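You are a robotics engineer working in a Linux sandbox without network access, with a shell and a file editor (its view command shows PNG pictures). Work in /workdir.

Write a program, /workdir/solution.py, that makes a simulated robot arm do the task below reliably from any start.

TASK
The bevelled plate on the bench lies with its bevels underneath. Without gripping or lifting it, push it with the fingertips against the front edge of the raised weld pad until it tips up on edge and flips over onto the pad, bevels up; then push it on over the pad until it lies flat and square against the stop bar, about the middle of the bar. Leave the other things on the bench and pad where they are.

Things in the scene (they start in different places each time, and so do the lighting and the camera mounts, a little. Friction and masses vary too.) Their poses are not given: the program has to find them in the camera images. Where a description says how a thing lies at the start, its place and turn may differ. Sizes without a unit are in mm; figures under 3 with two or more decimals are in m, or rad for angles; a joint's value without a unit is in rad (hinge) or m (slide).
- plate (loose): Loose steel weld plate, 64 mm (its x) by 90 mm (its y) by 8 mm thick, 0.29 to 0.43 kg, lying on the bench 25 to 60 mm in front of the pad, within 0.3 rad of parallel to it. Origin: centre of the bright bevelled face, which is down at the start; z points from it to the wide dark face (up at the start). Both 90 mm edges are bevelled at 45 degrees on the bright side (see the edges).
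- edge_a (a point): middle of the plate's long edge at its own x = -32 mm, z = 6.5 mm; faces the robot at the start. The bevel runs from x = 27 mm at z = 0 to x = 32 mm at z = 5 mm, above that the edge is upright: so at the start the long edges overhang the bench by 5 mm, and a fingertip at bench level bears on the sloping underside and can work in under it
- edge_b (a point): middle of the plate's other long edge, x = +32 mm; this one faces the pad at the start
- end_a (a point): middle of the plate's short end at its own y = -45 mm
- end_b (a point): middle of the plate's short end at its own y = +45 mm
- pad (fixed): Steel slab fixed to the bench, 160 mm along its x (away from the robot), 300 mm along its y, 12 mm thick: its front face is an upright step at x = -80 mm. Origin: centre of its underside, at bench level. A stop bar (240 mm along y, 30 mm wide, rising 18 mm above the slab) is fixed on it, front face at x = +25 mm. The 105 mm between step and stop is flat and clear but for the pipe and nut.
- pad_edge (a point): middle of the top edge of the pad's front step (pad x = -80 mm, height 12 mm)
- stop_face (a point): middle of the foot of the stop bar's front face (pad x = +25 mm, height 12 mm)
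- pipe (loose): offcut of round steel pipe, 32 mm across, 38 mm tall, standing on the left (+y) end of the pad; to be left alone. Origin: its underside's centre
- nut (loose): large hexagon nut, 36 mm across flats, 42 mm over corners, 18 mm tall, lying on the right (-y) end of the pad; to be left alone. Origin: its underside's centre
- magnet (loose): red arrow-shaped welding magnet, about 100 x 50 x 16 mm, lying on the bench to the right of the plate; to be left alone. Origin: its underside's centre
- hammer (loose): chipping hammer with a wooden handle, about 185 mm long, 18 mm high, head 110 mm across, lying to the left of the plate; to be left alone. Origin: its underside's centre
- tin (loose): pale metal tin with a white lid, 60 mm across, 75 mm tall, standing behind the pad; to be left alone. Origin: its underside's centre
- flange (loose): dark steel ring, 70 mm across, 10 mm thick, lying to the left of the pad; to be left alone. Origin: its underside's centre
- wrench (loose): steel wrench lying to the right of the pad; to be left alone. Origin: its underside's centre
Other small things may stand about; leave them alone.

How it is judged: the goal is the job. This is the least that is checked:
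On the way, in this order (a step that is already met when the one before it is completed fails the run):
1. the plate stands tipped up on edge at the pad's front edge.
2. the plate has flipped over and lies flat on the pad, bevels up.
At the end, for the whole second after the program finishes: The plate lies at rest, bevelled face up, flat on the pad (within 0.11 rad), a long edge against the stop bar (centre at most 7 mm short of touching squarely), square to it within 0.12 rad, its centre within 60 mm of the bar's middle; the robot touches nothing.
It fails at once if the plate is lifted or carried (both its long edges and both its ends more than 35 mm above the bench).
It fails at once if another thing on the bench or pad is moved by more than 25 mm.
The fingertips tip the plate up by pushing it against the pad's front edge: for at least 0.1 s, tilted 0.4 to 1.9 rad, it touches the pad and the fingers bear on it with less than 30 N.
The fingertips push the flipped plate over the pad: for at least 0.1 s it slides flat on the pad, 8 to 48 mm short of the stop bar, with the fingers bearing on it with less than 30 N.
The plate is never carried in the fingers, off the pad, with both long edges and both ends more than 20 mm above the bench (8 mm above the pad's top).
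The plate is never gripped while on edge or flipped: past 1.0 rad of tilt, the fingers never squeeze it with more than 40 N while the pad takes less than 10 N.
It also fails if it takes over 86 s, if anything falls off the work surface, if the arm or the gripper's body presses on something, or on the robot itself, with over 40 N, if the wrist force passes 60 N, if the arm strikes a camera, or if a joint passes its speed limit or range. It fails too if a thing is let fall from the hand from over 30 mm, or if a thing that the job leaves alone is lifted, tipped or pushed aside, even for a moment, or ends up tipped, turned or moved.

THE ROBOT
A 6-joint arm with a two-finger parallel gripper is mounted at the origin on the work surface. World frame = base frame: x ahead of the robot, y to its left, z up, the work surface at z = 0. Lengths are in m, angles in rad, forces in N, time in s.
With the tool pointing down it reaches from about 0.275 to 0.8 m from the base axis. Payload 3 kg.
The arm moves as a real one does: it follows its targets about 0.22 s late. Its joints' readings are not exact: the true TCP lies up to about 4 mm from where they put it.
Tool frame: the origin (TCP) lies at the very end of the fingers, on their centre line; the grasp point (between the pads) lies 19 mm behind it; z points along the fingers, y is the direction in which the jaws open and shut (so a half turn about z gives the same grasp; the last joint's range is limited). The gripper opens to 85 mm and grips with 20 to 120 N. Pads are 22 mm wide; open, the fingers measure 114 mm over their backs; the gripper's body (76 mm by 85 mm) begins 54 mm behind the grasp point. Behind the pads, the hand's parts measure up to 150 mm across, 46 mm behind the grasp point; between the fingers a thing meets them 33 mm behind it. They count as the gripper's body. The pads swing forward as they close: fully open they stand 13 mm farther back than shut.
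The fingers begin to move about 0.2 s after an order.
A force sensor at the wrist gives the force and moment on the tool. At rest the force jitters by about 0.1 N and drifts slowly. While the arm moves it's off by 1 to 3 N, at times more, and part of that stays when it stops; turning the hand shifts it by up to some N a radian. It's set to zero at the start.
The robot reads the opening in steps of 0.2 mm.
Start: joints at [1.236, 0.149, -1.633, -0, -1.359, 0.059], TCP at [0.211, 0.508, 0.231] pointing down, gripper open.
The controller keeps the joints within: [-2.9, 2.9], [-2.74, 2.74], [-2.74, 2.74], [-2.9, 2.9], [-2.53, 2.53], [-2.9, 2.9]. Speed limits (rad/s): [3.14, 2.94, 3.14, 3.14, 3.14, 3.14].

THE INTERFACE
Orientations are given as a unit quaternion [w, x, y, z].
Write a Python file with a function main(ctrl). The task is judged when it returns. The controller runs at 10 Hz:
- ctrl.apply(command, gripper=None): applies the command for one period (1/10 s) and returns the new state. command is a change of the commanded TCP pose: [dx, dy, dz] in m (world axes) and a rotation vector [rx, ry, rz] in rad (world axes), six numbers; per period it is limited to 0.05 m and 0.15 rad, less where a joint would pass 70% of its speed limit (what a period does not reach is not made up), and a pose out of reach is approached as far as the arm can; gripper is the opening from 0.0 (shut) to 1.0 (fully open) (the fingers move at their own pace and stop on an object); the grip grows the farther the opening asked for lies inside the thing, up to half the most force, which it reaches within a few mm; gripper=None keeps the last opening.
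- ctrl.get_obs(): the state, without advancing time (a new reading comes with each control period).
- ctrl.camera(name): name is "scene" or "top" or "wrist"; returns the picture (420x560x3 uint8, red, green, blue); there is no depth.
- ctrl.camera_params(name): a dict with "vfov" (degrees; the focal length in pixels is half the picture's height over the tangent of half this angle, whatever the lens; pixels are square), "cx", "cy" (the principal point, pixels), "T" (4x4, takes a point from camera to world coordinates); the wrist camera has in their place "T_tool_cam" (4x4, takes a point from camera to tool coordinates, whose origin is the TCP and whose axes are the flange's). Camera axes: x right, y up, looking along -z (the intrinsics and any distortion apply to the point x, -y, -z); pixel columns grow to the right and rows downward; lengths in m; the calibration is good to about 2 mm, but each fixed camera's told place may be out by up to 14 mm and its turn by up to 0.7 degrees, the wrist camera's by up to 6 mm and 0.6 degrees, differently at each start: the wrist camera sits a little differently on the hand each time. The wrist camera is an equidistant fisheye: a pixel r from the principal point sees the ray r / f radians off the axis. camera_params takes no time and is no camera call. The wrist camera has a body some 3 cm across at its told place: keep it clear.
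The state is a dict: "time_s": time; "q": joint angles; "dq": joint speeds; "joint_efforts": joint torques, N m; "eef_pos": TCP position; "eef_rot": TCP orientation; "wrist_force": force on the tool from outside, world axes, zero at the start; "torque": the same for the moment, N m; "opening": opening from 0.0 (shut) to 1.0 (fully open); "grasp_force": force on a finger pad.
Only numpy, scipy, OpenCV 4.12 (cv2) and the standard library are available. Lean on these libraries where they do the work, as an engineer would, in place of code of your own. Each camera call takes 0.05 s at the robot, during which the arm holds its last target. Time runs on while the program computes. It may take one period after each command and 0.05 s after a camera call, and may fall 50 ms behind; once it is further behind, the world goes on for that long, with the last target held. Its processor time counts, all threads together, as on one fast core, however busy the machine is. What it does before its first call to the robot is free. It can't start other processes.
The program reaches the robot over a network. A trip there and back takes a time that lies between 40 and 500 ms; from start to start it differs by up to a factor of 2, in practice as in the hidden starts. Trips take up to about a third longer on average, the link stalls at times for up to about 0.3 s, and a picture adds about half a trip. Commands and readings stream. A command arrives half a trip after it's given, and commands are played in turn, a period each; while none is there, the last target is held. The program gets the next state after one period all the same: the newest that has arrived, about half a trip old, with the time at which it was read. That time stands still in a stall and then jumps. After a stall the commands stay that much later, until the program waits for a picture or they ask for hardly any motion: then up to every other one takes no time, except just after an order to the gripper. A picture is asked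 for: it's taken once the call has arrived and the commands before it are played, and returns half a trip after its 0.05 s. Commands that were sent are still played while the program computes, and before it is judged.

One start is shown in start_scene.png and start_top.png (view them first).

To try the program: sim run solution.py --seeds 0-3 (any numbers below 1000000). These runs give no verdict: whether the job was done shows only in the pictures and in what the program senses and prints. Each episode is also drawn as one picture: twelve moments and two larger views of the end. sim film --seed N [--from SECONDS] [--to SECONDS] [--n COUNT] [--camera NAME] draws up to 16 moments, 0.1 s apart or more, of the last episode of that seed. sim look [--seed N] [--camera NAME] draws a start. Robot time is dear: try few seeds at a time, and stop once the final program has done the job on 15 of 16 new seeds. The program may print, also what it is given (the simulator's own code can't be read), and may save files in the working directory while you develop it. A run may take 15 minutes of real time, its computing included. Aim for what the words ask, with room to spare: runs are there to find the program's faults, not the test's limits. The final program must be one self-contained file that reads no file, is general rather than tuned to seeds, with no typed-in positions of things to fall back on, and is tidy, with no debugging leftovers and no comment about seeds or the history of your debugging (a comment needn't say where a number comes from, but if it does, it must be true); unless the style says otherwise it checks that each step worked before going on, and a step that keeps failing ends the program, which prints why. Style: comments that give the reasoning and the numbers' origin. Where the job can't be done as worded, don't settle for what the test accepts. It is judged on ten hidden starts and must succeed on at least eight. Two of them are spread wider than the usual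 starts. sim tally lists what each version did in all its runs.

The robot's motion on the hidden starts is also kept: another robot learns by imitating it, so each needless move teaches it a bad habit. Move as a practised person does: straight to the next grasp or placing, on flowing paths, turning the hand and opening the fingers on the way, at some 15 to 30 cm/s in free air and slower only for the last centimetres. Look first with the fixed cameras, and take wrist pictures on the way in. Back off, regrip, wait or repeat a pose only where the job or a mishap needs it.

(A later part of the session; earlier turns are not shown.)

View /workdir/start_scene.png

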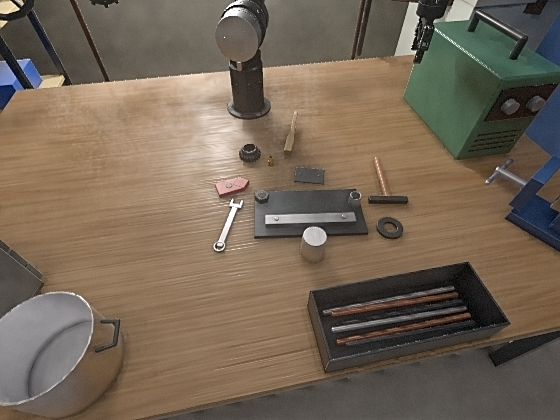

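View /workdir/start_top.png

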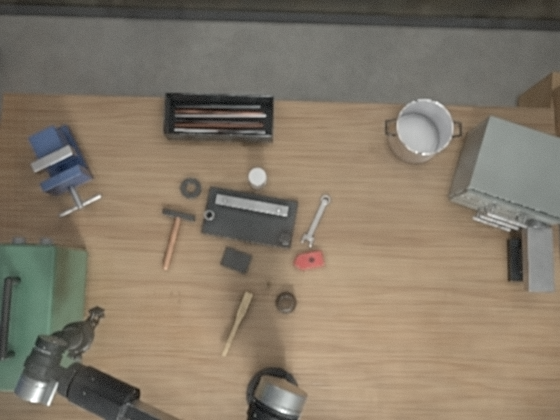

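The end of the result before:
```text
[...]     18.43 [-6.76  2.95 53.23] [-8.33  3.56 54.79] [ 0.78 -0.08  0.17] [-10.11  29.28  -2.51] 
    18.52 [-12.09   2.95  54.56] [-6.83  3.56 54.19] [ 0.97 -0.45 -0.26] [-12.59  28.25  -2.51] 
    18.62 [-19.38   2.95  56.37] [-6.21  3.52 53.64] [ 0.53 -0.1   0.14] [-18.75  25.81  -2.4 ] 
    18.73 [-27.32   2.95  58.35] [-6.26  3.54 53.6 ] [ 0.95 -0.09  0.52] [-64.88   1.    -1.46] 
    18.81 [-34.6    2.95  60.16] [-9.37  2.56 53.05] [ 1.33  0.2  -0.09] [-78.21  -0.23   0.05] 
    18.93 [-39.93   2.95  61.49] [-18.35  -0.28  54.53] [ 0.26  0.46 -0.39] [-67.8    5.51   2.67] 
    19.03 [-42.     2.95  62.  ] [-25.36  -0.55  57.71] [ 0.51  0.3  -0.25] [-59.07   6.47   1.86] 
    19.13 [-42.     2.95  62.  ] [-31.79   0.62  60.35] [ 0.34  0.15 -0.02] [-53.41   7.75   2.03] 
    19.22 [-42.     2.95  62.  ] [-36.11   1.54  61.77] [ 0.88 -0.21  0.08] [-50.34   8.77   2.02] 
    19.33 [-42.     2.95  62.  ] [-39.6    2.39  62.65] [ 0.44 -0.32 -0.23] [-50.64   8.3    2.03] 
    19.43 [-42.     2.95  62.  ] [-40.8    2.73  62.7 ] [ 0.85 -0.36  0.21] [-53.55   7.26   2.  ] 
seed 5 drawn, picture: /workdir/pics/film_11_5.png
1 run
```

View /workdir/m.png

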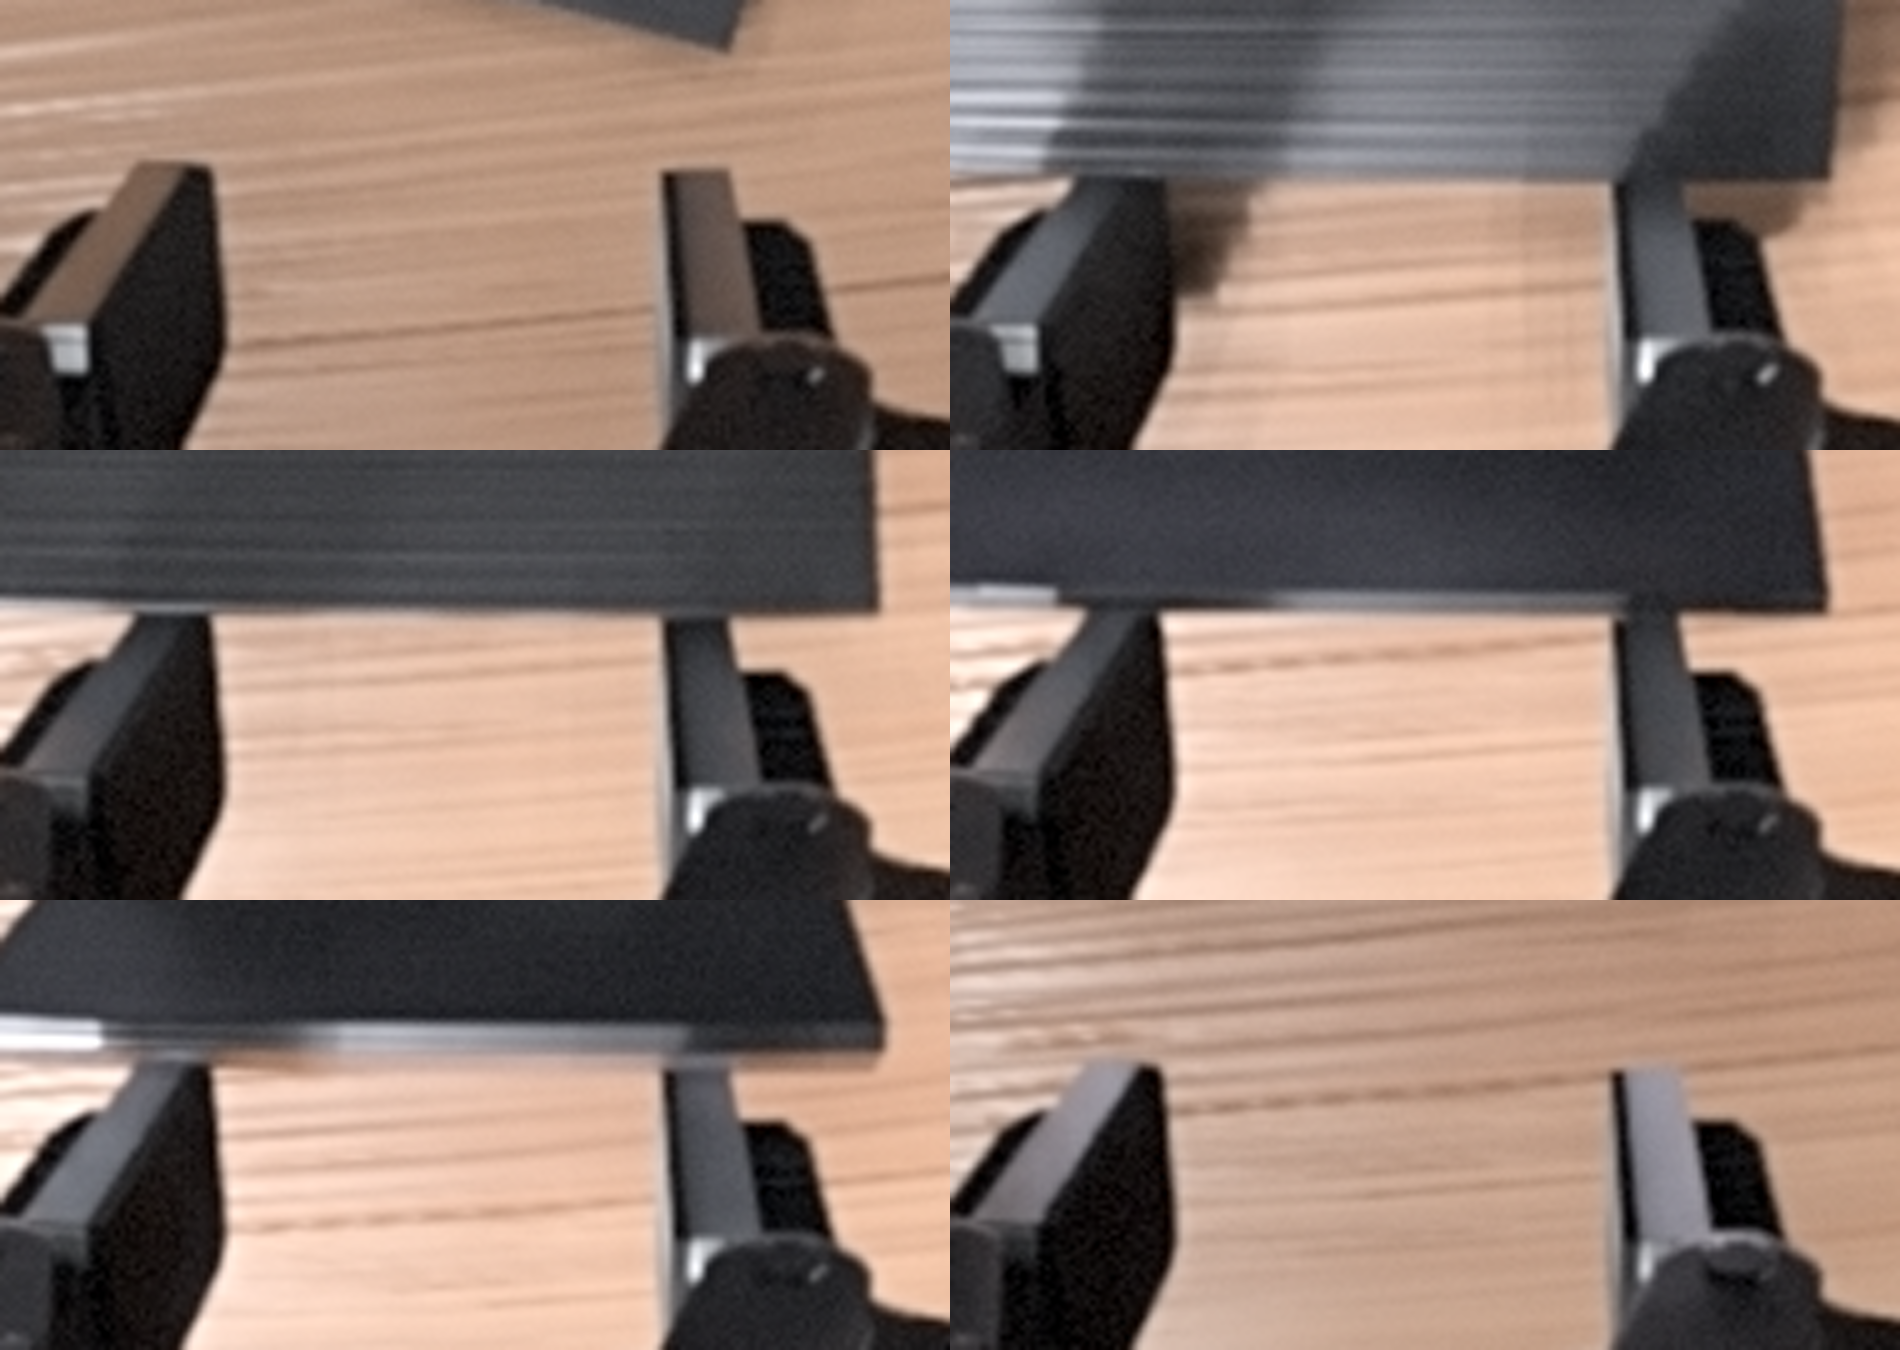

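```bash
cd /workdir; cat > fall.py <<'E'
import numpy as np
def run(mu,phi0,w0=.5):
    m=1;I=(64**2+8**2)/12*1e-6;k=2e6;c=800;dt=5e-6
    a=np.pi/2-phi0; e=np.array([np.cos(a),np.sin(a)]); n=np.array([-e[1],e[0]])
    p=np.array([-.012*np.tan(phi0),0])+.032*e+.0038*n; v=np.zeros(2); w=-w0
    for i in range(int(.6/dt)):
        e=np.array([np.cos(a),np.sin(a)]); n=np.array([-e[1],e[0]]); F=np.array([0,-9.81]);T=0
        B=-.032*e-.0038*n; E=np.array([0,.012])-p
        for r,nn,d in((B,np.array([0,1.]),-(p+B)[1]),(E,n,E@n+.0038)):
            if d>0:
                vv=v+w*np.array([-r[1],r[0]]); N=max(k*d-c*vv@nn,0); t=np.array([nn[1],-nn[0]])
                f=N*nn-mu*N*np.tanh(vv@t/.002)*t; F=F+f; T+=r[0]*f[1]-r[1]*f[0]
        v+=F*dt; w+=T/I*dt; p+=v*dt; a+=w*dt
        if a<0: break
    return round((p-.032*e)[0]*1e3,1),round(np.degrees(a)),v.round(2)
for mu in(.2,.3,.45,.6,.9): print(mu,[run(mu,np.radians(f)) for f in(14,28)])
E
python3 fall.py; python3 - <<'E'
import pickle,glob,cv2,numpy as np
fs=sorted(glob.glob('data/s2*'))[-2:]
Ds=[pickle.load(open(f,'rb')) for f in fs]
r=lambda a:cv2.resize(a[...,::-1],None,fx=1.7,fy=1.7,interpolation=cv2.INTER_CUBIC)
cv2.imwrite('m.png',np.vstack([np.hstack([r(D['pics'][0][0]),r(D['pics'][-1][0])]) for D in Ds]))
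E
```

View /workdir/m.png

```text
0.2 [(np.float64(-24.8), 0, array([-0.04, -0.18])), (np.float64(-24.1), 0, array([-0.02, -0.19]))]
0.3 [(np.float64(-24.3), 0, array([-0.01, -0.19])), (np.float64(-25.2), 0, array([-0.03, -0.16]))]
0.45 [(np.float64(-23.3), 0, array([ 0.04, -0.2 ])), (np.float64(-24.0), 0, array([ 0.03, -0.17]))]
0.6 [(np.float64(-13.3), 49, array([ 0.05, -0.16])), (np.float64(-22.7), 0, array([ 0.08, -0.19]))]
0.9 [(np.float64(-7.3), 73, array([ 0., -0.])), (np.float64(-20.3), 0, array([ 0.08, -0.23]))]
```

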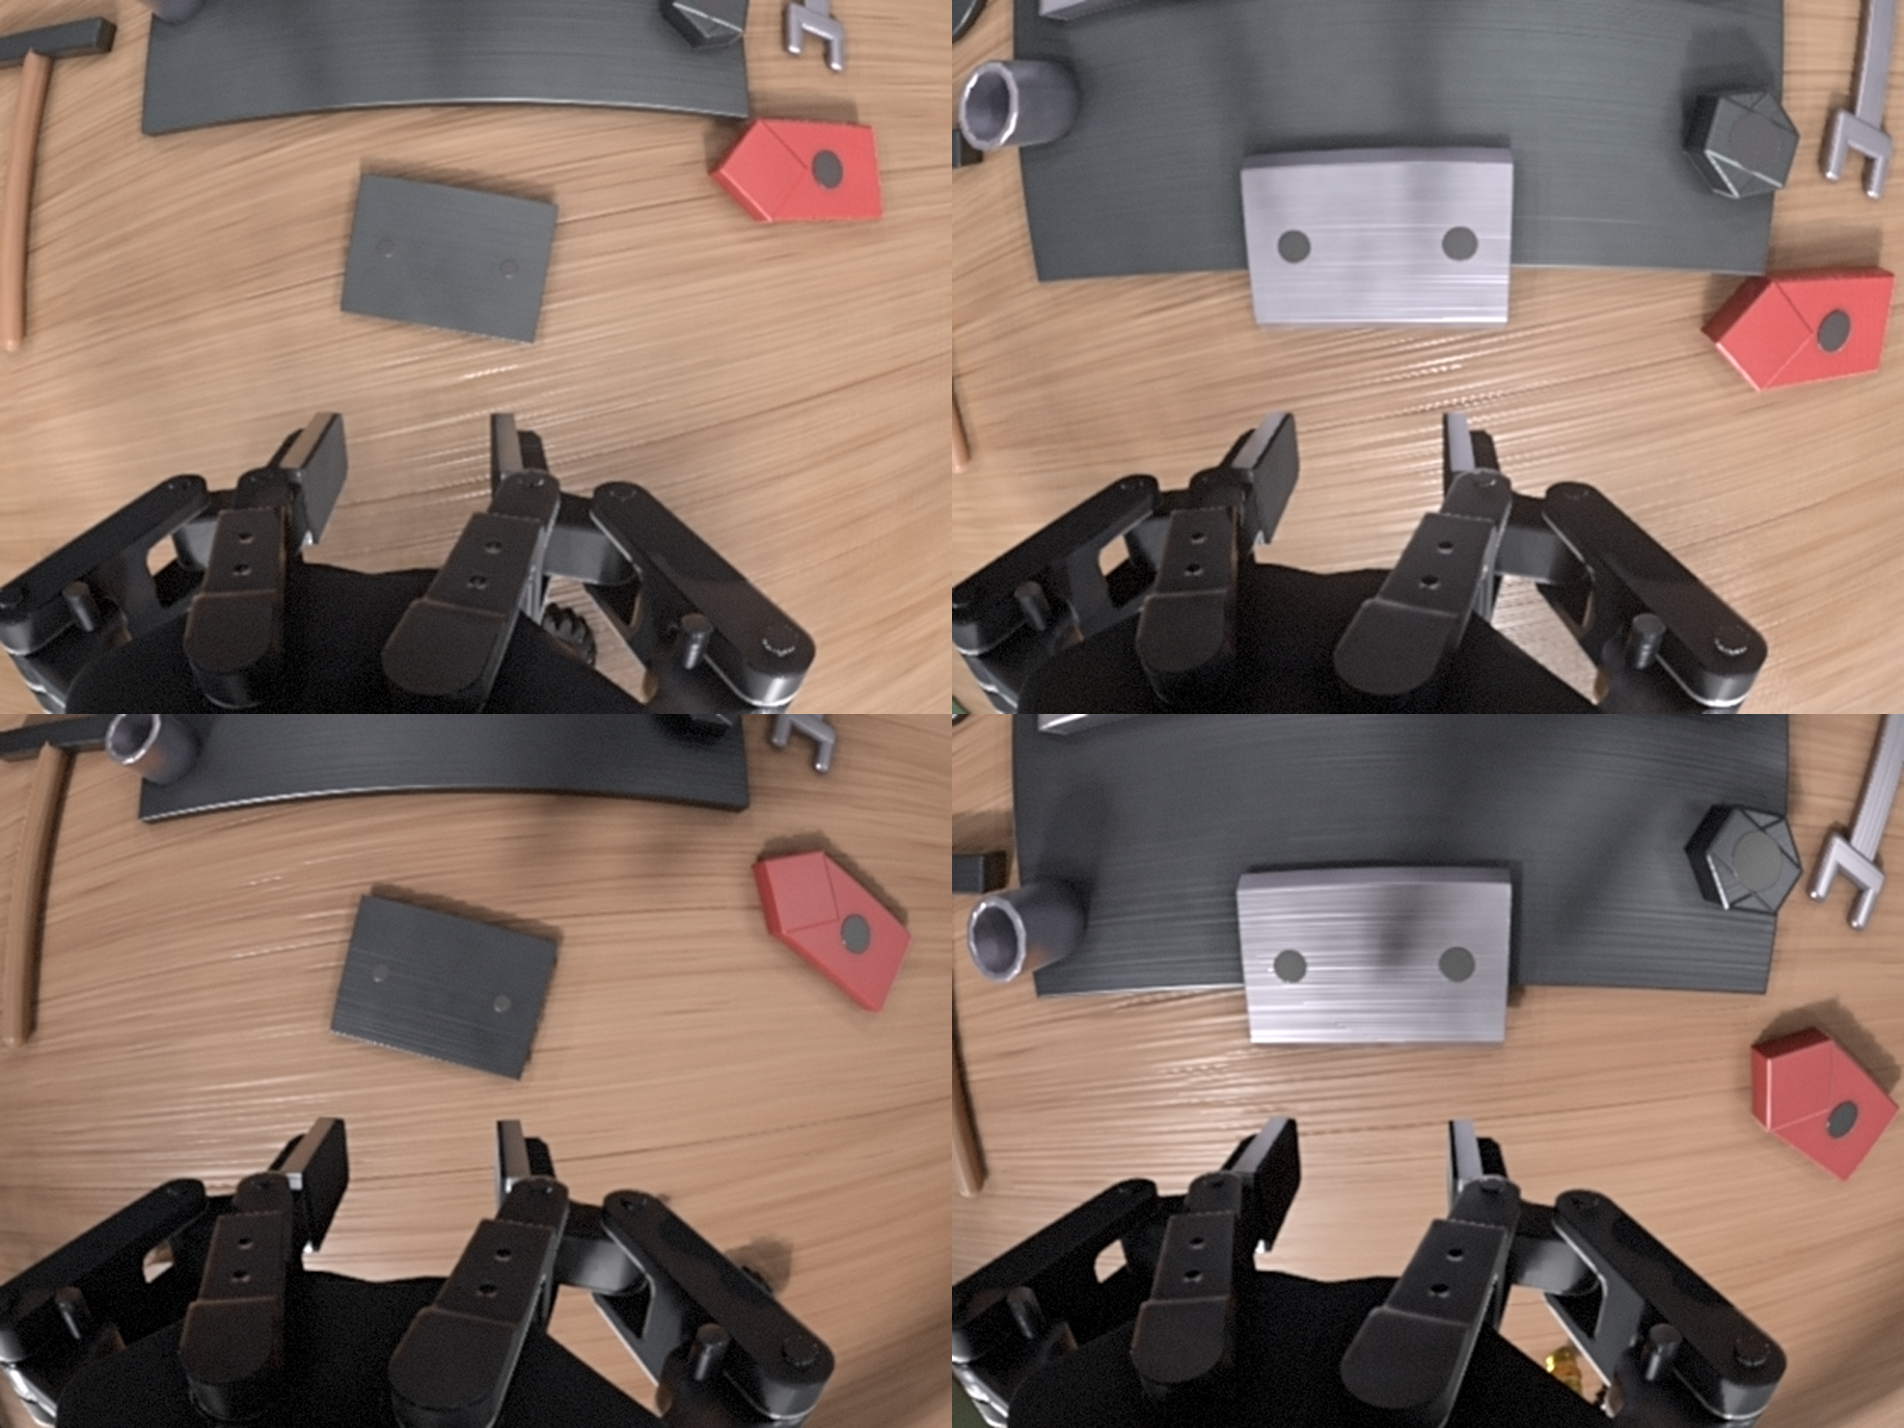

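```bash
cd /workdir; cat > solution.py <<'E'
"""Flip a bevelled plate onto the weld pad with the fingertips and push it to the stop bar.

1. Find pad and plate with the top camera; refine them with one wrist picture on the way in.
2. Feel the bench, then push the plate to the pad's step with the fingertips just clear of it.
3. Follow the arc of the plate's near edge under a light preload until the plate topples.
4. Check that it lies on the pad, push it to the middle of the bar, back off and check again.

The work frame has its origin at the middle of the foot of the step: u points over the pad
to the bar, v to the left, z up. Units are m, rad, N and s.
"""
import cv2
import numpy as np
from scipy.optimize import least_squares
from scipy.spatial.transform import Rotation

# Sizes from the task description.
PLATE_W, PLATE_L, PLATE_T, BEVEL = 0.064, 0.090, 0.008, 0.005
PAD_W, PAD_L, PAD_T = 0.160, 0.300, 0.012
BAR_U, BAR_W, BAR_L = 0.105, 0.030, 0.240
FINGER_HALF = 0.011

# Half open, the two fingertips bear 50 mm apart on the 90 mm edge and keep the plate square.
OPENING = 0.5
FINGER_GAP = OPENING * 0.085
FINGER_T = 0.0075          # thickness of a finger blade, as the wrist camera shows it
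TIP_BACK = 0.0016          # at this opening the linkage holds the tips this far behind the TCP
TIP_RADIUS = 0.0037        # rounding of a tip's corner, from bench touches at several pitches

# The centre of that rounding must pass below the top of the bevel (5 mm) to work in under it.
BENCH_CLEARANCE = 0.0007
PAD_CLEARANCE = 0.0015
PRELOAD = 11.0             # along the plate while tipping: 5 times the lift needed, far below 30 N
HALF_WEIGHT = 1.8          # the fingers' share of a plate of middling mass
# Give of the arm at the tips in the (u, z) plane, m/N, estimated from its joint efforts.
COMPLIANCE = np.array([[0.35, 0.087], [0.087, 0.11]]) * 1e-3
CONTACT_STIFFNESS = 40e3   # measured force per metre of TCP travel after a touch
FORCE_LIMIT = 45.0         # give up well before the wrist's 60 N
PERIOD = 0.1
TRIES = 3


class Failure(Exception):
    """A step did not work, and the job cannot go on."""


def turn(angle):
    c, s = np.cos(angle), np.sin(angle)
    return np.array([[c, -s], [s, c]])


def frame_matrix(pose):
    """4x4 matrix of a pose (x, y, yaw) on the bench."""
    T = np.eye(4)
    T[:2, :2], T[:2, 3] = turn(pose[2]), pose[:2]
    return T


def tool_matrix(state):
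    T = np.eye(4)
    T[:3, :3] = Rotation.from_quat(state["eef_rot"], scalar_first=True).as_matrix()
    T[:3, 3] = state["eef_pos"]
    return T


def compose(frame, pose):
    """A pose (x, y, yaw) given in `frame`, expressed in that frame's parent."""
    return np.array([*(frame[:2] + turn(frame[2]) @ pose[:2]), frame[2] + pose[2]])


def relative(frame, pose):
    """The inverse of compose: `pose` as seen from `frame`."""
    return np.array([*(turn(-frame[2]) @ (pose[:2] - frame[:2])), pose[2] - frame[2]])


# ---------------------------------------------------------------- vision

class View:
    """A picture, the pose T of its camera, and the feature images used to find steel on wood."""

    def __init__(self, image, params, T, fisheye):
        self.T, self.fisheye = np.array(T), fisheye
        self.centre = np.array([params["cx"], params["cy"]])
        self.focal = image.shape[0] / 2 / np.tan(np.radians(params["vfov"]) / 2)
        rgb = cv2.GaussianBlur(image.astype(np.float32), (0, 0), 0.7) + 4
        # Wood is redder than steel, and the ratio of red to blue survives shadows.
        ratio = np.log(rgb[..., 0] / rgb[..., 2])
        self.warmth = np.clip(ratio / np.percentile(ratio[::4, ::4], 75), 0.2, 0.8)
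        self.chroma = rgb[..., 0] - rgb[..., 2]
        self.light = np.log(rgb.mean(axis=2))
        self.blue = np.ascontiguousarray(rgb[..., 2])    # bright steel outshines wood and pad here

    def project(self, points, T=None):
        T = self.T if T is None else T
        ray = (points - T[:3, 3]) @ T[:3, :3] * [1, -1, -1]
        if not self.fisheye:
            return self.centre + self.focal * ray[..., :2] / ray[..., 2:]
        off_axis = np.linalg.norm(ray[..., :2], axis=-1, keepdims=True) + 1e-12
        return self.centre + self.focal * np.arctan2(off_axis, ray[..., 2:]) * ray[..., :2] / off_axis


def sample(feature, pixels):
    pixels = pixels.astype(np.float32)
    return cv2.remap(feature, pixels[..., 0], pixels[..., 1], cv2.INTER_LINEAR,
                     borderMode=cv2.BORDER_REPLICATE)


def grid(half_x, half_y, cell):
    nx, ny = round(half_x / cell), round(half_y / cell)
    return np.meshgrid(np.arange(-nx, nx + 1) * cell, np.arange(-ny, ny + 1) * cell, indexing="ij")


def match_plan(view, pairs, guess, span, cell, height):
    """Best (score, pose) of plan-view templates lying at `height`, within `span` of `guess`.

    `pairs` holds (feature image, template); `span` is (x, y, yaw, yaw step).
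    """
    rows, cols = pairs[0][1].shape
    X, Y = grid(span[0] + rows // 2 * cell, span[1] + cols // 2 * cell, cell)
    best = (-1.0, None)
    for yaw in guess[2] + np.arange(-span[2], span[2] + 1e-6, span[3]):
        xy = np.dstack([X, Y]) @ turn(yaw).T + guess[:2]
        pixels = view.project(np.dstack([xy, np.full(X.shape, height)]))
        score = sum(cv2.matchTemplate(sample(feature, pixels), template.astype(np.float32),
                                      cv2.TM_CCOEFF_NORMED) for feature, template in pairs) / len(pairs)
        i, j = np.unravel_index(score.argmax(), score.shape)
        if score[i, j] > best[0]:
            best = (float(score[i, j]), np.array([*xy[i + rows // 2, j + cols // 2], yaw]))
    return best


def find_pad(view):
    """The work frame, from the grey slab with its bright bar, anywhere in reach ahead."""
    cell = 0.004
    X, Y = grid(PAD_W / 2 + 0.02, PAD_L / 2 + 0.02, cell)
    wood = (abs(X) > PAD_W / 2) | (abs(Y) > PAD_L / 2)
    bar = (abs(X + PAD_W / 2 - BAR_U - BAR_W / 2) <= BAR_W / 2) & (abs(Y) <= BAR_L / 2)
    score, pad = match_plan(view, [(view.warmth, wood), (view.light, wood | bar)],
                            np.array([0.6, 0.0, 0.0]), (0.24, 0.34, 0.7, 0.035), cell, PAD_T)
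    if score < 0.5:
        raise Failure(f"the pad is not to be seen (match {score:.2f})")
    return compose(pad, np.array([-PAD_W / 2, 0.0, 0.0]))


def find_plate(view, guess, span, flipped):
    """Pose of the plate, dark on the bench or bright on the pad; None if it is not there."""
    cell = 0.0015
    X, Y = grid(PLATE_W / 2 + 0.012, PLATE_L / 2 + 0.012, cell)
    # Nothing is asked of the ground beyond the far edge, which may be bench, pad or bar.
    around = (X < -PLATE_W / 2) | (abs(Y) > PLATE_L / 2)
    far = X > PLATE_W / 2
    template = np.where(far, around[~far].mean(), around)
    if flipped:
        pair, height = (view.blue, 1 - template), PAD_T + PLATE_T - BEVEL
    else:
        pair, height = (view.warmth, template), PLATE_T
    score, pose = match_plan(view, [pair], guess, span, cell, height)
    return pose if score > 0.55 else None


def find_fingertips(view, T_tool_cam):
    """Two points on the fingertips, in the tool frame, and the pixels at which they are seen."""
    inner, outer = FINGER_GAP / 2, FINGER_GAP / 2 + FINGER_T
    mask = np.ones(view.chroma.shape, np.uint8) * 255
    for side in (-1, 1):
        blade = np.array([[x, side * y, -TIP_BACK - z] for x in (-FINGER_HALF, FINGER_HALF)
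                          for y in (inner, outer) for z in (0.0, 0.037)])
        outline = cv2.convexHull(np.int32(16 * view.project(blade, T_tool_cam)))
        cv2.fillConvexPoly(mask, outline, 0, cv2.LINE_AA, shift=4)
    tips = np.array([[FINGER_HALF, side * outer, -TIP_BACK] for side in (-1, 1)])
    told = view.project(tips, T_tool_cam)
    # The patch ends just below the tips, where the knuckles come into the picture.
    (left, top), (right, bottom) = np.int32(told.min(axis=0)) - 10, np.int32(told.max(axis=0)) + 10
    reach = 20                                            # 6 mm and 0.6 degrees make 16 pixels
    score = cv2.matchTemplate(view.chroma[top - reach:bottom + reach, left - reach:right + reach],
                              mask[top:bottom, left:right].astype(np.float32), cv2.TM_CCOEFF_NORMED)
    _, best, _, place = cv2.minMaxLoc(score)
    if best < 0.4:
        raise Failure(f"the fingertips are not to be seen (match {best:.2f})")
    return tips, told + np.array(place) - reach


def edge_points(start, end, count, outward):
    """Rows of (x, y, z, outward normal) along a straight edge."""
    return np.hstack([np.linspace(start, end, count), np.tile([*outward, 0.0], (count, 1))])


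def find_edges(view, points, outward, T, reach):
    """Seek the step from dark steel to wood across each edge point, up to `reach` pixels away.

    Returns the pixels found, the edge normals in the picture, and which points are usable.
    """
    pixels = view.project(points, T)
    along = view.project(points + 1e-3 * np.cross(outward, [0, 0, 1]), T) - pixels
    normal = along[:, ::-1] * [1, -1] / np.linalg.norm(along, axis=1, keepdims=True)
    normal *= np.sign(np.sum((view.project(points + 1e-3 * outward, T) - pixels) * normal, axis=1))[:, None]
    shifts = np.arange(-reach, reach + 0.1, 0.25)
    lines = pixels[:, None] + shifts[:, None] * normal[:, None]

    def rise(feature):
        profile = cv2.GaussianBlur(sample(feature, lines), (0, 0), sigmaX=2, sigmaY=1e-3)
        return np.maximum(np.gradient(profile, axis=1), 0)

    # The step's face mirrors the wood's colour, but only at its foot does the light rise too.
    strength = rise(view.chroma) * rise(view.light)
    inside = np.all((pixels > reach) & (pixels < np.array(view.light.shape[::-1]) - reach), axis=1)
    found = pixels + shifts[strength.argmax(axis=1), None] * normal
    return found, normal, inside & (strength.max(axis=1) > 0.005)


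def survey(view, T_tool, T_tool_cam, work, plate):
    """Refine the work frame, the plate's pose and the wrist camera's mount from one picture.

    The known sizes of pad and plate give the camera's height, and the fingertips in the same
    picture tie the camera to the hand, so the error of the told mount drops out.
    """
    # The top camera is out by up to 14 mm and 0.7 degrees at 1.8 m, alike for pad and plate.
    seen = find_plate(view, plate, (0.045, 0.045, 0.0, 1.0), flipped=False)
    if seen is None:
        raise Failure("the wrist camera does not show the plate where the top camera did")
    work, plate = work + seen - plate, seen
    tips, tip_pixels = find_fingertips(view, T_tool_cam)

    w, l, end = PLATE_W / 2, PLATE_L / 2, PAD_L / 2
    pad_edges = np.vstack([edge_points([0, 0.005 - end, 0], [0, end - 0.005, 0], 60, [-1, 0])] + [
        edge_points([0.004, s * end, PAD_T], [0.06, s * end, PAD_T], 15, [0, s]) for s in (-1, 1)])
    plate_edges = np.vstack([
        edge_points([s * w, 0.004 - l, PLATE_T], [s * w, l - 0.004, PLATE_T], 20, [s, 0]) for s in (-1, 1)] + [
        edge_points([0.004 - w, s * l, PLATE_T], [w - 0.004, s * l, PLATE_T], 14, [0, s]) for s in (-1, 1)])

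    def model(x):
        """Edge points, their normals and the mount for x = (work frame, plate, mount error)."""
        frames = [(pad_edges, frame_matrix(x[:3])), (plate_edges, frame_matrix(x[3:6]))]
        points = np.vstack([e[:, :3] @ T[:3, :3].T + T[:3, 3] for e, T in frames])
        outward = np.vstack([e[:, 3:] @ T[:3, :3].T for e, T in frames])
        mount = T_tool_cam.copy()
        mount[:3, 3] += x[6:9]
        mount[:3, :3] = Rotation.from_rotvec(x[9:]).as_matrix() @ mount[:3, :3]
        return points, outward, mount

    def edge_misfit(x):
        points, _, mount = model(x)
        return np.sum((view.project(points, T_tool @ mount) - found) * normal, axis=1)

    def misfit(x):
        tip_misfit = (view.project(tips, model(x)[2]) - tip_pixels).mean(axis=0)
        return np.r_[edge_misfit(x)[usable], tip_misfit, x[6:9] / 0.012, x[9:] / 0.006]

    x = np.r_[work, plate, np.zeros(6)]
    for reach in (14, 7, 4):
        points, outward, mount = model(x)
        found, normal, usable = find_edges(view, points, outward, T_tool @ mount, reach)
        x = least_squares(misfit, x, loss="soft_l1", f_scale=0.5, x_scale="jac", ftol=1e-4).x
    good = usable & (abs(edge_misfit(x)) < 1.5)
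    if good[:60].mean() < 0.5 or good[len(pad_edges):].mean() < 0.5:
        raise Failure("the edges in the wrist picture do not fit the pad and the plate")
    return x[:3], x[3:6], model(x)[2]


# ---------------------------------------------------------------- motion

def hand_rotation(yaw, pitch):
    """Fingers down, jaws across the push; a positive pitch leans the hand over towards the bar."""
    return Rotation.from_euler("ZYX", [yaw, pitch, np.pi])


class Hand:
    """Moves the TCP in the work frame, and keeps track of the commanded pose."""

    def __init__(self, ctrl, work):
        self.ctrl, self.work = ctrl, work
        self.state = ctrl.get_obs()
        self.sent = np.array(self.state["eef_pos"])
        self.rotation = Rotation.from_matrix(tool_matrix(self.state)[:3, :3])
        self.bias = np.zeros(3)      # commanded less measured position at rest
        self.tare = np.zeros(3)
        self.fresh = True            # False while the link stalls and the state stands still

    def to_work(self, point):
        return (np.linalg.inv(frame_matrix(self.work)) @ [*point, 1.0])[:3]

    @property
    def target(self):
        return self.to_work(self.sent - self.bias)

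    @property
    def position(self):
        return self.to_work(self.state["eef_pos"])

    @property
    def push(self):
        """The force that the fingers exert, in the work frame."""
        return frame_matrix(self.work)[:3, :3].T @ (self.tare - self.state["wrist_force"])

    def step(self, point, rotation=None):
        rotation = self.rotation if rotation is None else rotation
        goal = (frame_matrix(self.work) @ [*point, 1.0])[:3] + self.bias
        before = self.state["time_s"]
        self.state = self.ctrl.apply([*(goal - self.sent), *(rotation * self.rotation.inv()).as_rotvec()], OPENING)
        self.sent, self.rotation = goal, rotation
        self.fresh = self.state["time_s"] > before

    def check_force(self):
        force = np.linalg.norm(self.push)
        if force > FORCE_LIMIT:
            raise Failure(f"the fingers met {force:.0f} N")

    def glide(self, points, speed, pitch=None, ramp=0.3, guarded=True):
        """Follow the Bezier curve from the present target through the control `points`."""
        curve = np.array([self.target, *points])[:, None]
        s = np.linspace(0, 1, 100)[:, None]
        while len(curve) > 1:
            curve = curve[:-1] * (1 - s) + curve[1:] * s
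        curve = curve[0]
        length = np.r_[0, np.cumsum(np.linalg.norm(np.diff(curve, axis=0), axis=1))]
        count = int(np.ceil((length[-1] / speed + ramp) / PERIOD))
        times = (np.arange(count) + 0.5) * PERIOD
        pace = np.sin(np.pi / 2 * np.minimum(np.minimum(times, times[::-1]) / ramp, 1)) ** 2
        start = self.rotation
        goal = start if pitch is None else hand_rotation(self.work[2], pitch)
        swing = (goal * start.inv()).as_rotvec()
        for share in np.cumsum(pace) / pace.sum():
            self.step([np.interp(share * length[-1], length, axis) for axis in curve.T],
                      Rotation.from_rotvec(share * swing) * start)
            if guarded:
                self.check_force()

    def picture(self, mount):
        """A wrist picture, once the arm, 0.22 s behind its targets, has come to rest."""
        for _ in range(3):
            self.step(self.target)
        image = self.ctrl.camera("wrist")
        self.state = self.ctrl.get_obs()
        return View(image, self.ctrl.camera_params("wrist"), tool_matrix(self.state) @ mount, fisheye=True)

    def calibrate(self):
        """At rest in free air: zero the force, and note how far the arm stands from its target."""
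        self.step(self.target)
        self.tare = np.array(self.state["wrist_force"])
        self.bias = np.array([0.0, 0.0, self.sent[2] - self.state["eef_pos"][2]])


# ---------------------------------------------------------------- the job
#
# The joints stick: in contact, reversing one swallows up to 5 mm of command. So from the landing
# until the plate topples, the hand always moves forward, and shoulder and elbow keep their direction.
# Readings come late, so near a contact the target is kept on a short lead from the measured position:
# that bounds the force whatever the network's delay.

def behind(plate):
    """TCP place (u, v) 10 mm behind the plate, opposite the middle of its near edge."""
    u, v, _ = compose(plate, np.array([-PLATE_W / 2, 0.0, 0.0]))
    return u - (FINGER_GAP / 2 + FINGER_T) * abs(np.tan(plate[2])) - FINGER_HALF - 0.010, v


def land(hand, plate):
    """Come down behind the plate and feel the bench. Returns the TCP height at the touch."""
    u, v = behind(plate)
    hand.glide([[u - 0.022, v, 0.04], [u - 0.008, v, 0.02], [u - 0.001, v, 0.0025 - TIP_BACK]], 0.16, pitch=0.0)
    while hand.push[2] > -2.5 or hand.position[2] > 0.005:
        if hand.position[2] < -TIP_BACK - 0.006:
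            raise Failure("no bench where it should be")
        # A lead of 1.1 mm ends in a touch of about 20 N.
        down = np.clip(hand.target[2] - hand.position[2] + 0.0011, 0.0, 0.0004)
        hand.step(hand.target + [0.4 * down, 0.0, -down])
        hand.check_force()
        hand.check_time()
    bench = hand.position[2] - hand.push[2] / CONTACT_STIFFNESS
    # Up and forward at 45 degrees, the elbow lifts the tips and the shoulder need not reverse.
    up = bench + BENCH_CLEARANCE - hand.target[2]
    hand.step(hand.target + [up, 0.0, up])
    return bench


def push_home(hand, expected, slope, what):
    """Push the plate until it stops, at TCP u near `expected`. Returns the u at which it did.

    On the way it is steered towards the middle, by up to `slope` times the distance.
    """
    u, v, z = hand.target
    way = expected - 0.002 - u
    v_end = v - np.clip(v, -slope * way, slope * way)
    hand.glide([[u + 0.35 * way, v, z], [u + 0.7 * way, v_end, z], [u + way, v_end, z]], 0.07)
    while True:
        before = hand.position[0]
        # A lead of 4 mm comes to some 20 N; sliding the plate takes under 5 N.
        hand.step(hand.target + [np.clip(before + 0.004 - hand.target[0], 0.0, 0.001), 0.0, 0.0])
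        hand.check_force()
        hand.check_time()
        if hand.fresh and hand.push[0] > 7.0 and hand.position[0] - before < 0.0004:
            break
        if hand.position[0] > expected + 0.012:
            raise Failure(f"the plate did not come up against {what}")
    stop = hand.position[0] - hand.push[0] / CONTACT_STIFFNESS
    if stop < expected - 0.008:
        raise Failure(f"the plate is held up {1000 * (expected - stop):.0f} mm short of {what}")
    return stop


def tipping_pose(tilt):
    """TCP (u, z), with the step's foot as origin, and hand pitch, for the plate tilted by `tilt`."""
    upright = PLATE_T - BEVEL
    # The far top corner slides down the step, held up by one of the bevel's corners on the bench.
    # Past upright the plate leans over the pad's edge, and that corner slides back along the bench.
    if tilt < np.pi / 2:
        pivot = [0.0, max(PLATE_T * np.cos(tilt) - BEVEL * np.sin(tilt), upright * np.cos(tilt))]
    else:
        pivot = [PAD_T / np.tan(tilt), 0.0]
    # The tip's rounding bears on the top of the near bevel up to 45 degrees, then rolls down it.
    bearing = min(tilt, np.pi / 4)
    rolled = TIP_RADIUS * (tilt - bearing) * np.sqrt(0.5)
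    centre = np.array([-PLATE_W + rolled, -upright - rolled]) - turn(bearing) @ [TIP_RADIUS, 0.0]
    # Pitching over by a few degrees carries the wrist forward while the tips rise steeply.
    pitch = 0.13 * (1 - np.exp(-tilt / 0.5))
    to_centre = turn(-pitch) @ [FINGER_HALF - TIP_RADIUS, TIP_RADIUS + TIP_BACK]
    return pivot + turn(-tilt) @ centre - to_centre, pitch


def tip_over(hand, start):
    """Raise the plate's near edge along its arc, from the TCP place `start` (u, z), and topple it."""
    # The plate's centre passes the pad's edge 11 degrees past upright, but friction at its foot
    # can hold it leaning up to about 25.
    last = np.radians(118)
    tilts = np.linspace(0, last, 240)
    origin = start - tipping_pose(0.0)[0]
    arc = origin + np.array([tipping_pose(t)[0] for t in tilts])
    v = hand.target[1]
    tilt = rate = trim = 0.0
    while tilt < last:
        rate = min(rate + 0.01, 0.05)
        tilt = min(tilt + rate, last)
        reached = tilts[np.linalg.norm(arc - hand.position[::2], axis=1).argmin()]
        axis = turn(-reached)[:, 0]
        force = hand.push[::2] @ axis
        # Up to about 45 degrees friction holds the far edge on the step and the force builds, until
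        # that edge slips down at once. Easing off before then would leave no preload after the slip.
        most = 28.0 if reached < 0.85 else PRELOAD
        if hand.fresh and reached > 0.05:
            trim += 0.08 * (np.clip(force, PRELOAD, most) - force) * (axis @ COMPLIANCE @ axis)
        point, pitch = tipping_pose(tilt)
        point += origin + COMPLIANCE @ turn(-tilt) @ [PRELOAD, HALF_WEIGHT * np.cos(tilt)] + trim * turn(-tilt)[:, 0]
        hand.step([point[0], v, point[1]], hand_rotation(hand.work[2], pitch))
        hand.check_force()


def flip(hand, plate, mount):
    """Flip the plate onto the pad. Returns its pose there and the TCP's bench height and step u."""
    for _ in range(TRIES):
        bench = land(hand, plate)
        step = push_home(hand, -PLATE_W - FINGER_HALF, 0.15, "the step")
        tip_over(hand, np.array([step, bench + BENCH_CLEARANCE]))
        # Lift off first, so as not to drag the plate back; then swing round behind it. The plate
        # lands with 20 to 25 mm hanging over the step.
        u, v, z = hand.target
        hand.glide([[u + 0.008, v, z + 0.016], [-0.05, v, z + 0.016], [-0.055, v, 0.045]], 0.15, pitch=0.0)
        view = hand.picture(mount)
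        pose = find_plate(view, compose(hand.work, np.array([0.015, v, 0.0])), (0.015, 0.03, 0.2, 0.04), flipped=True)
        if pose is not None:
            return relative(hand.work, pose), bench, step
        print("The plate is not on the pad; looking for it on the bench.")
        hand.glide([[-0.085, v, 0.07]], 0.15)
        pose = find_plate(hand.picture(mount), compose(hand.work, np.array([-0.045, v, 0.0])),
                          (0.02, 0.03, 0.32, 0.04), flipped=False)
        if pose is None:
            raise Failure("the plate lies neither flat on the pad nor in front of it")
        plate = relative(hand.work, pose)
    raise Failure(f"the plate fell back {TRIES} times")


def seat(hand, plate, mount, bench, step):
    """Push the flipped plate against the bar, and back off."""
    height = bench + PAD_T + PAD_CLEARANCE
    for _ in range(TRIES):
        u, v = behind(plate)
        hand.glide([[u - 0.012, v, height + 0.012], [u - 0.006, v, height + 0.002], [u, v, height]], 0.12)
        # The tips now bear on the foot of the bevel, 1 mm deeper than on the upright edge.
        stop = push_home(hand, step + BAR_U + 0.001, 0.3, "the bar")
        # At 45 degrees shoulder and elbow come free together, so the tips do not dip onto the pad.
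        v = hand.target[1]
        hand.glide([[stop - 0.02, v, height + 0.025], [stop - 0.025, v, height + 0.05]], 0.15, guarded=False)
        home = np.array([BAR_U - PLATE_W / 2, v, 0.0])
        pose = find_plate(hand.picture(mount), compose(hand.work, home), (0.03, 0.03, 0.2, 0.02), flipped=True)
        if pose is None:
            raise Failure("the plate is not to be seen at the bar")
        plate = relative(hand.work, pose)
        gap = home[0] - plate[0]
        if gap < 0.004 and abs(plate[2]) < 0.07:
            print(f"Done: gap {1000 * gap:.1f} mm, {plate[2]:.2f} rad off square, "
                  f"{1000 * plate[1]:.0f} mm from the bar's middle.")
            return
    raise Failure("the plate does not stay square against the bar")


def run(ctrl):
    params = ctrl.camera_params("top")
    top = View(ctrl.camera("top"), params, params["T"], fisheye=False)
    work = find_pad(top)
    # The plate starts 25 to 60 mm before the step and within 0.3 rad; the search allows for more.
    plate = find_plate(top, compose(work, np.array([-0.08, 0.0, 0.0])), (0.045, 0.09, 0.52, 0.04), flipped=False)
    if plate is None:
        raise Failure("no plate in front of the pad")

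    # From here, leaning back a little, the wrist camera sees the plate and the whole step.
    hand = Hand(ctrl, work)
    u, v, _ = relative(work, plate)
    hand.glide([[u - PLATE_W / 2 - 0.02, v, 0.11]], 0.28, pitch=-0.12, ramp=0.6)
    told = np.array(ctrl.camera_params("wrist")["T_tool_cam"])
    view = hand.picture(told)
    hand.work, plate, mount = survey(view, tool_matrix(hand.state), told, work, plate)
    hand.calibrate()

    plate, bench, step = flip(hand, relative(hand.work, plate), mount)
    seat(hand, plate, mount, bench, step)


def main(ctrl):
    try:
        run(ctrl)
    except Failure as reason:
        print(f"Stopped: {reason}.")
E
python3 - <<'E'
s=open('/workdir/solution.py').read()
s=s.replace("        hand.check_force()\n        hand.check_time()\n","        hand.check()\n").replace("check_force()","check()")
s=s.replace('''    def check(self):''','XX').replace('''    def check_force(self):''','''    def check(self):''')
s=s.replace('''            raise Failure(f"the fingers met {force:.0f} N")
''','''            raise Failure(f"the fingers met {force:.0f} N")
        if self.state["time_s"] > TIME_LIMIT:
            raise Failure("time has run out")
''').replace("PERIOD = 0.1\n","TIME_LIMIT = 82.0          # and before the job's 86 s\nPERIOD = 0.1\n")
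open('/workdir/solution.py','w').write(s)
E
cat > t2.py <<'E'
from solution import *
import pickle,glob,time
np.set_printoptions(precision=1,suppress=True,linewidth=200)
for f,u0 in zip(sorted(glob.glob('data/s2*'))[-2:],(-78.03,-82.68)):
    D=pickle.load(open(f,'rb')); t=time.process_time()
    top=View(D['top'][0],D['top'][1],D['top'][1]['T'],False); work=find_pad(top)
    plate=find_plate(top, compose(work, np.array([-0.08, 0.0, 0.0])), (0.045, 0.09, 0.52, 0.04), False); t1=time.process_time()
    im,p,o=D['pics'][0]; told=np.array(p['T_tool_cam']); v=View(im,p,tool_matrix(o)@told,True)
    w,pl,m=survey(v,tool_matrix(o),told,work,plate); t2=time.process_time()
    old=compose(D['x'][:3],np.array([-.08,0,0]))
    print(relative(work,plate)*1e3,relative(w,pl)*1e3,'mount',(m-told)[:3,3]*1e3,'contact',relative(w,compose(old,np.array([u0/1e3,0,0])))*1e3,t1-t,t2-t1)
    im,p,o=D['pics'][-1]; v=View(im,p,tool_matrix(o)@m,True)
    print(relative(w,find_plate(v,compose(w,np.array([.015,0,0])),(0.015, 0.03, 0.2, 0.04),True))*1e3)
E
python3 t2.py; grep -n "check" solution.py
```

```text
[ -75.    -5.6 -200. ] [ -69.7   -5.8 -173.1] mount [-3.9 -1.5 -3.2] contact [-79.3  -1.1  -0.1] 0.2885610059999999 0.07777098299999996
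[ 3. -0.  0.]
[ -96.    -8.4 -240. ] [ -89.5   -5.8 -261.5] mount [-7.8 -2.9 -1.1] contact [-80.5  -2.9   0. ] 0.3023843959999999 0.12068415600000004
6:4. Check that it lies on the pad, push it to the middle of the bar, back off and check again.
303:    def check(self):
328:                self.check()
368:        hand.check()
389:        hand.check()
443:        hand.check()
Traceback (most recent call last):
  File "/workdir/t2.py", line 13, in <module>
    print(relative(w,find_plate(v,compose(w,np.array([.015,0,0])),(0.015, 0.03, 0.2, 0.04),True))*1e3)
          ~~~~~~~~^^^^^^^^^^^^^^^^^^^^^^^^^^^^^^^^^^^^^^^^^^^^^^^^^^^^^^^^^^^^^^^^^^^^^^^^^^^^^^^
  File "/workdir/solution.py", line 73, in relative
    return np.array([*(turn(-frame[2]) @ (pose[:2] - frame[:2])), pose[2] - frame[2]])
                                          ~~~~^^^^
TypeError: 'NoneType' object is not subscriptable
```

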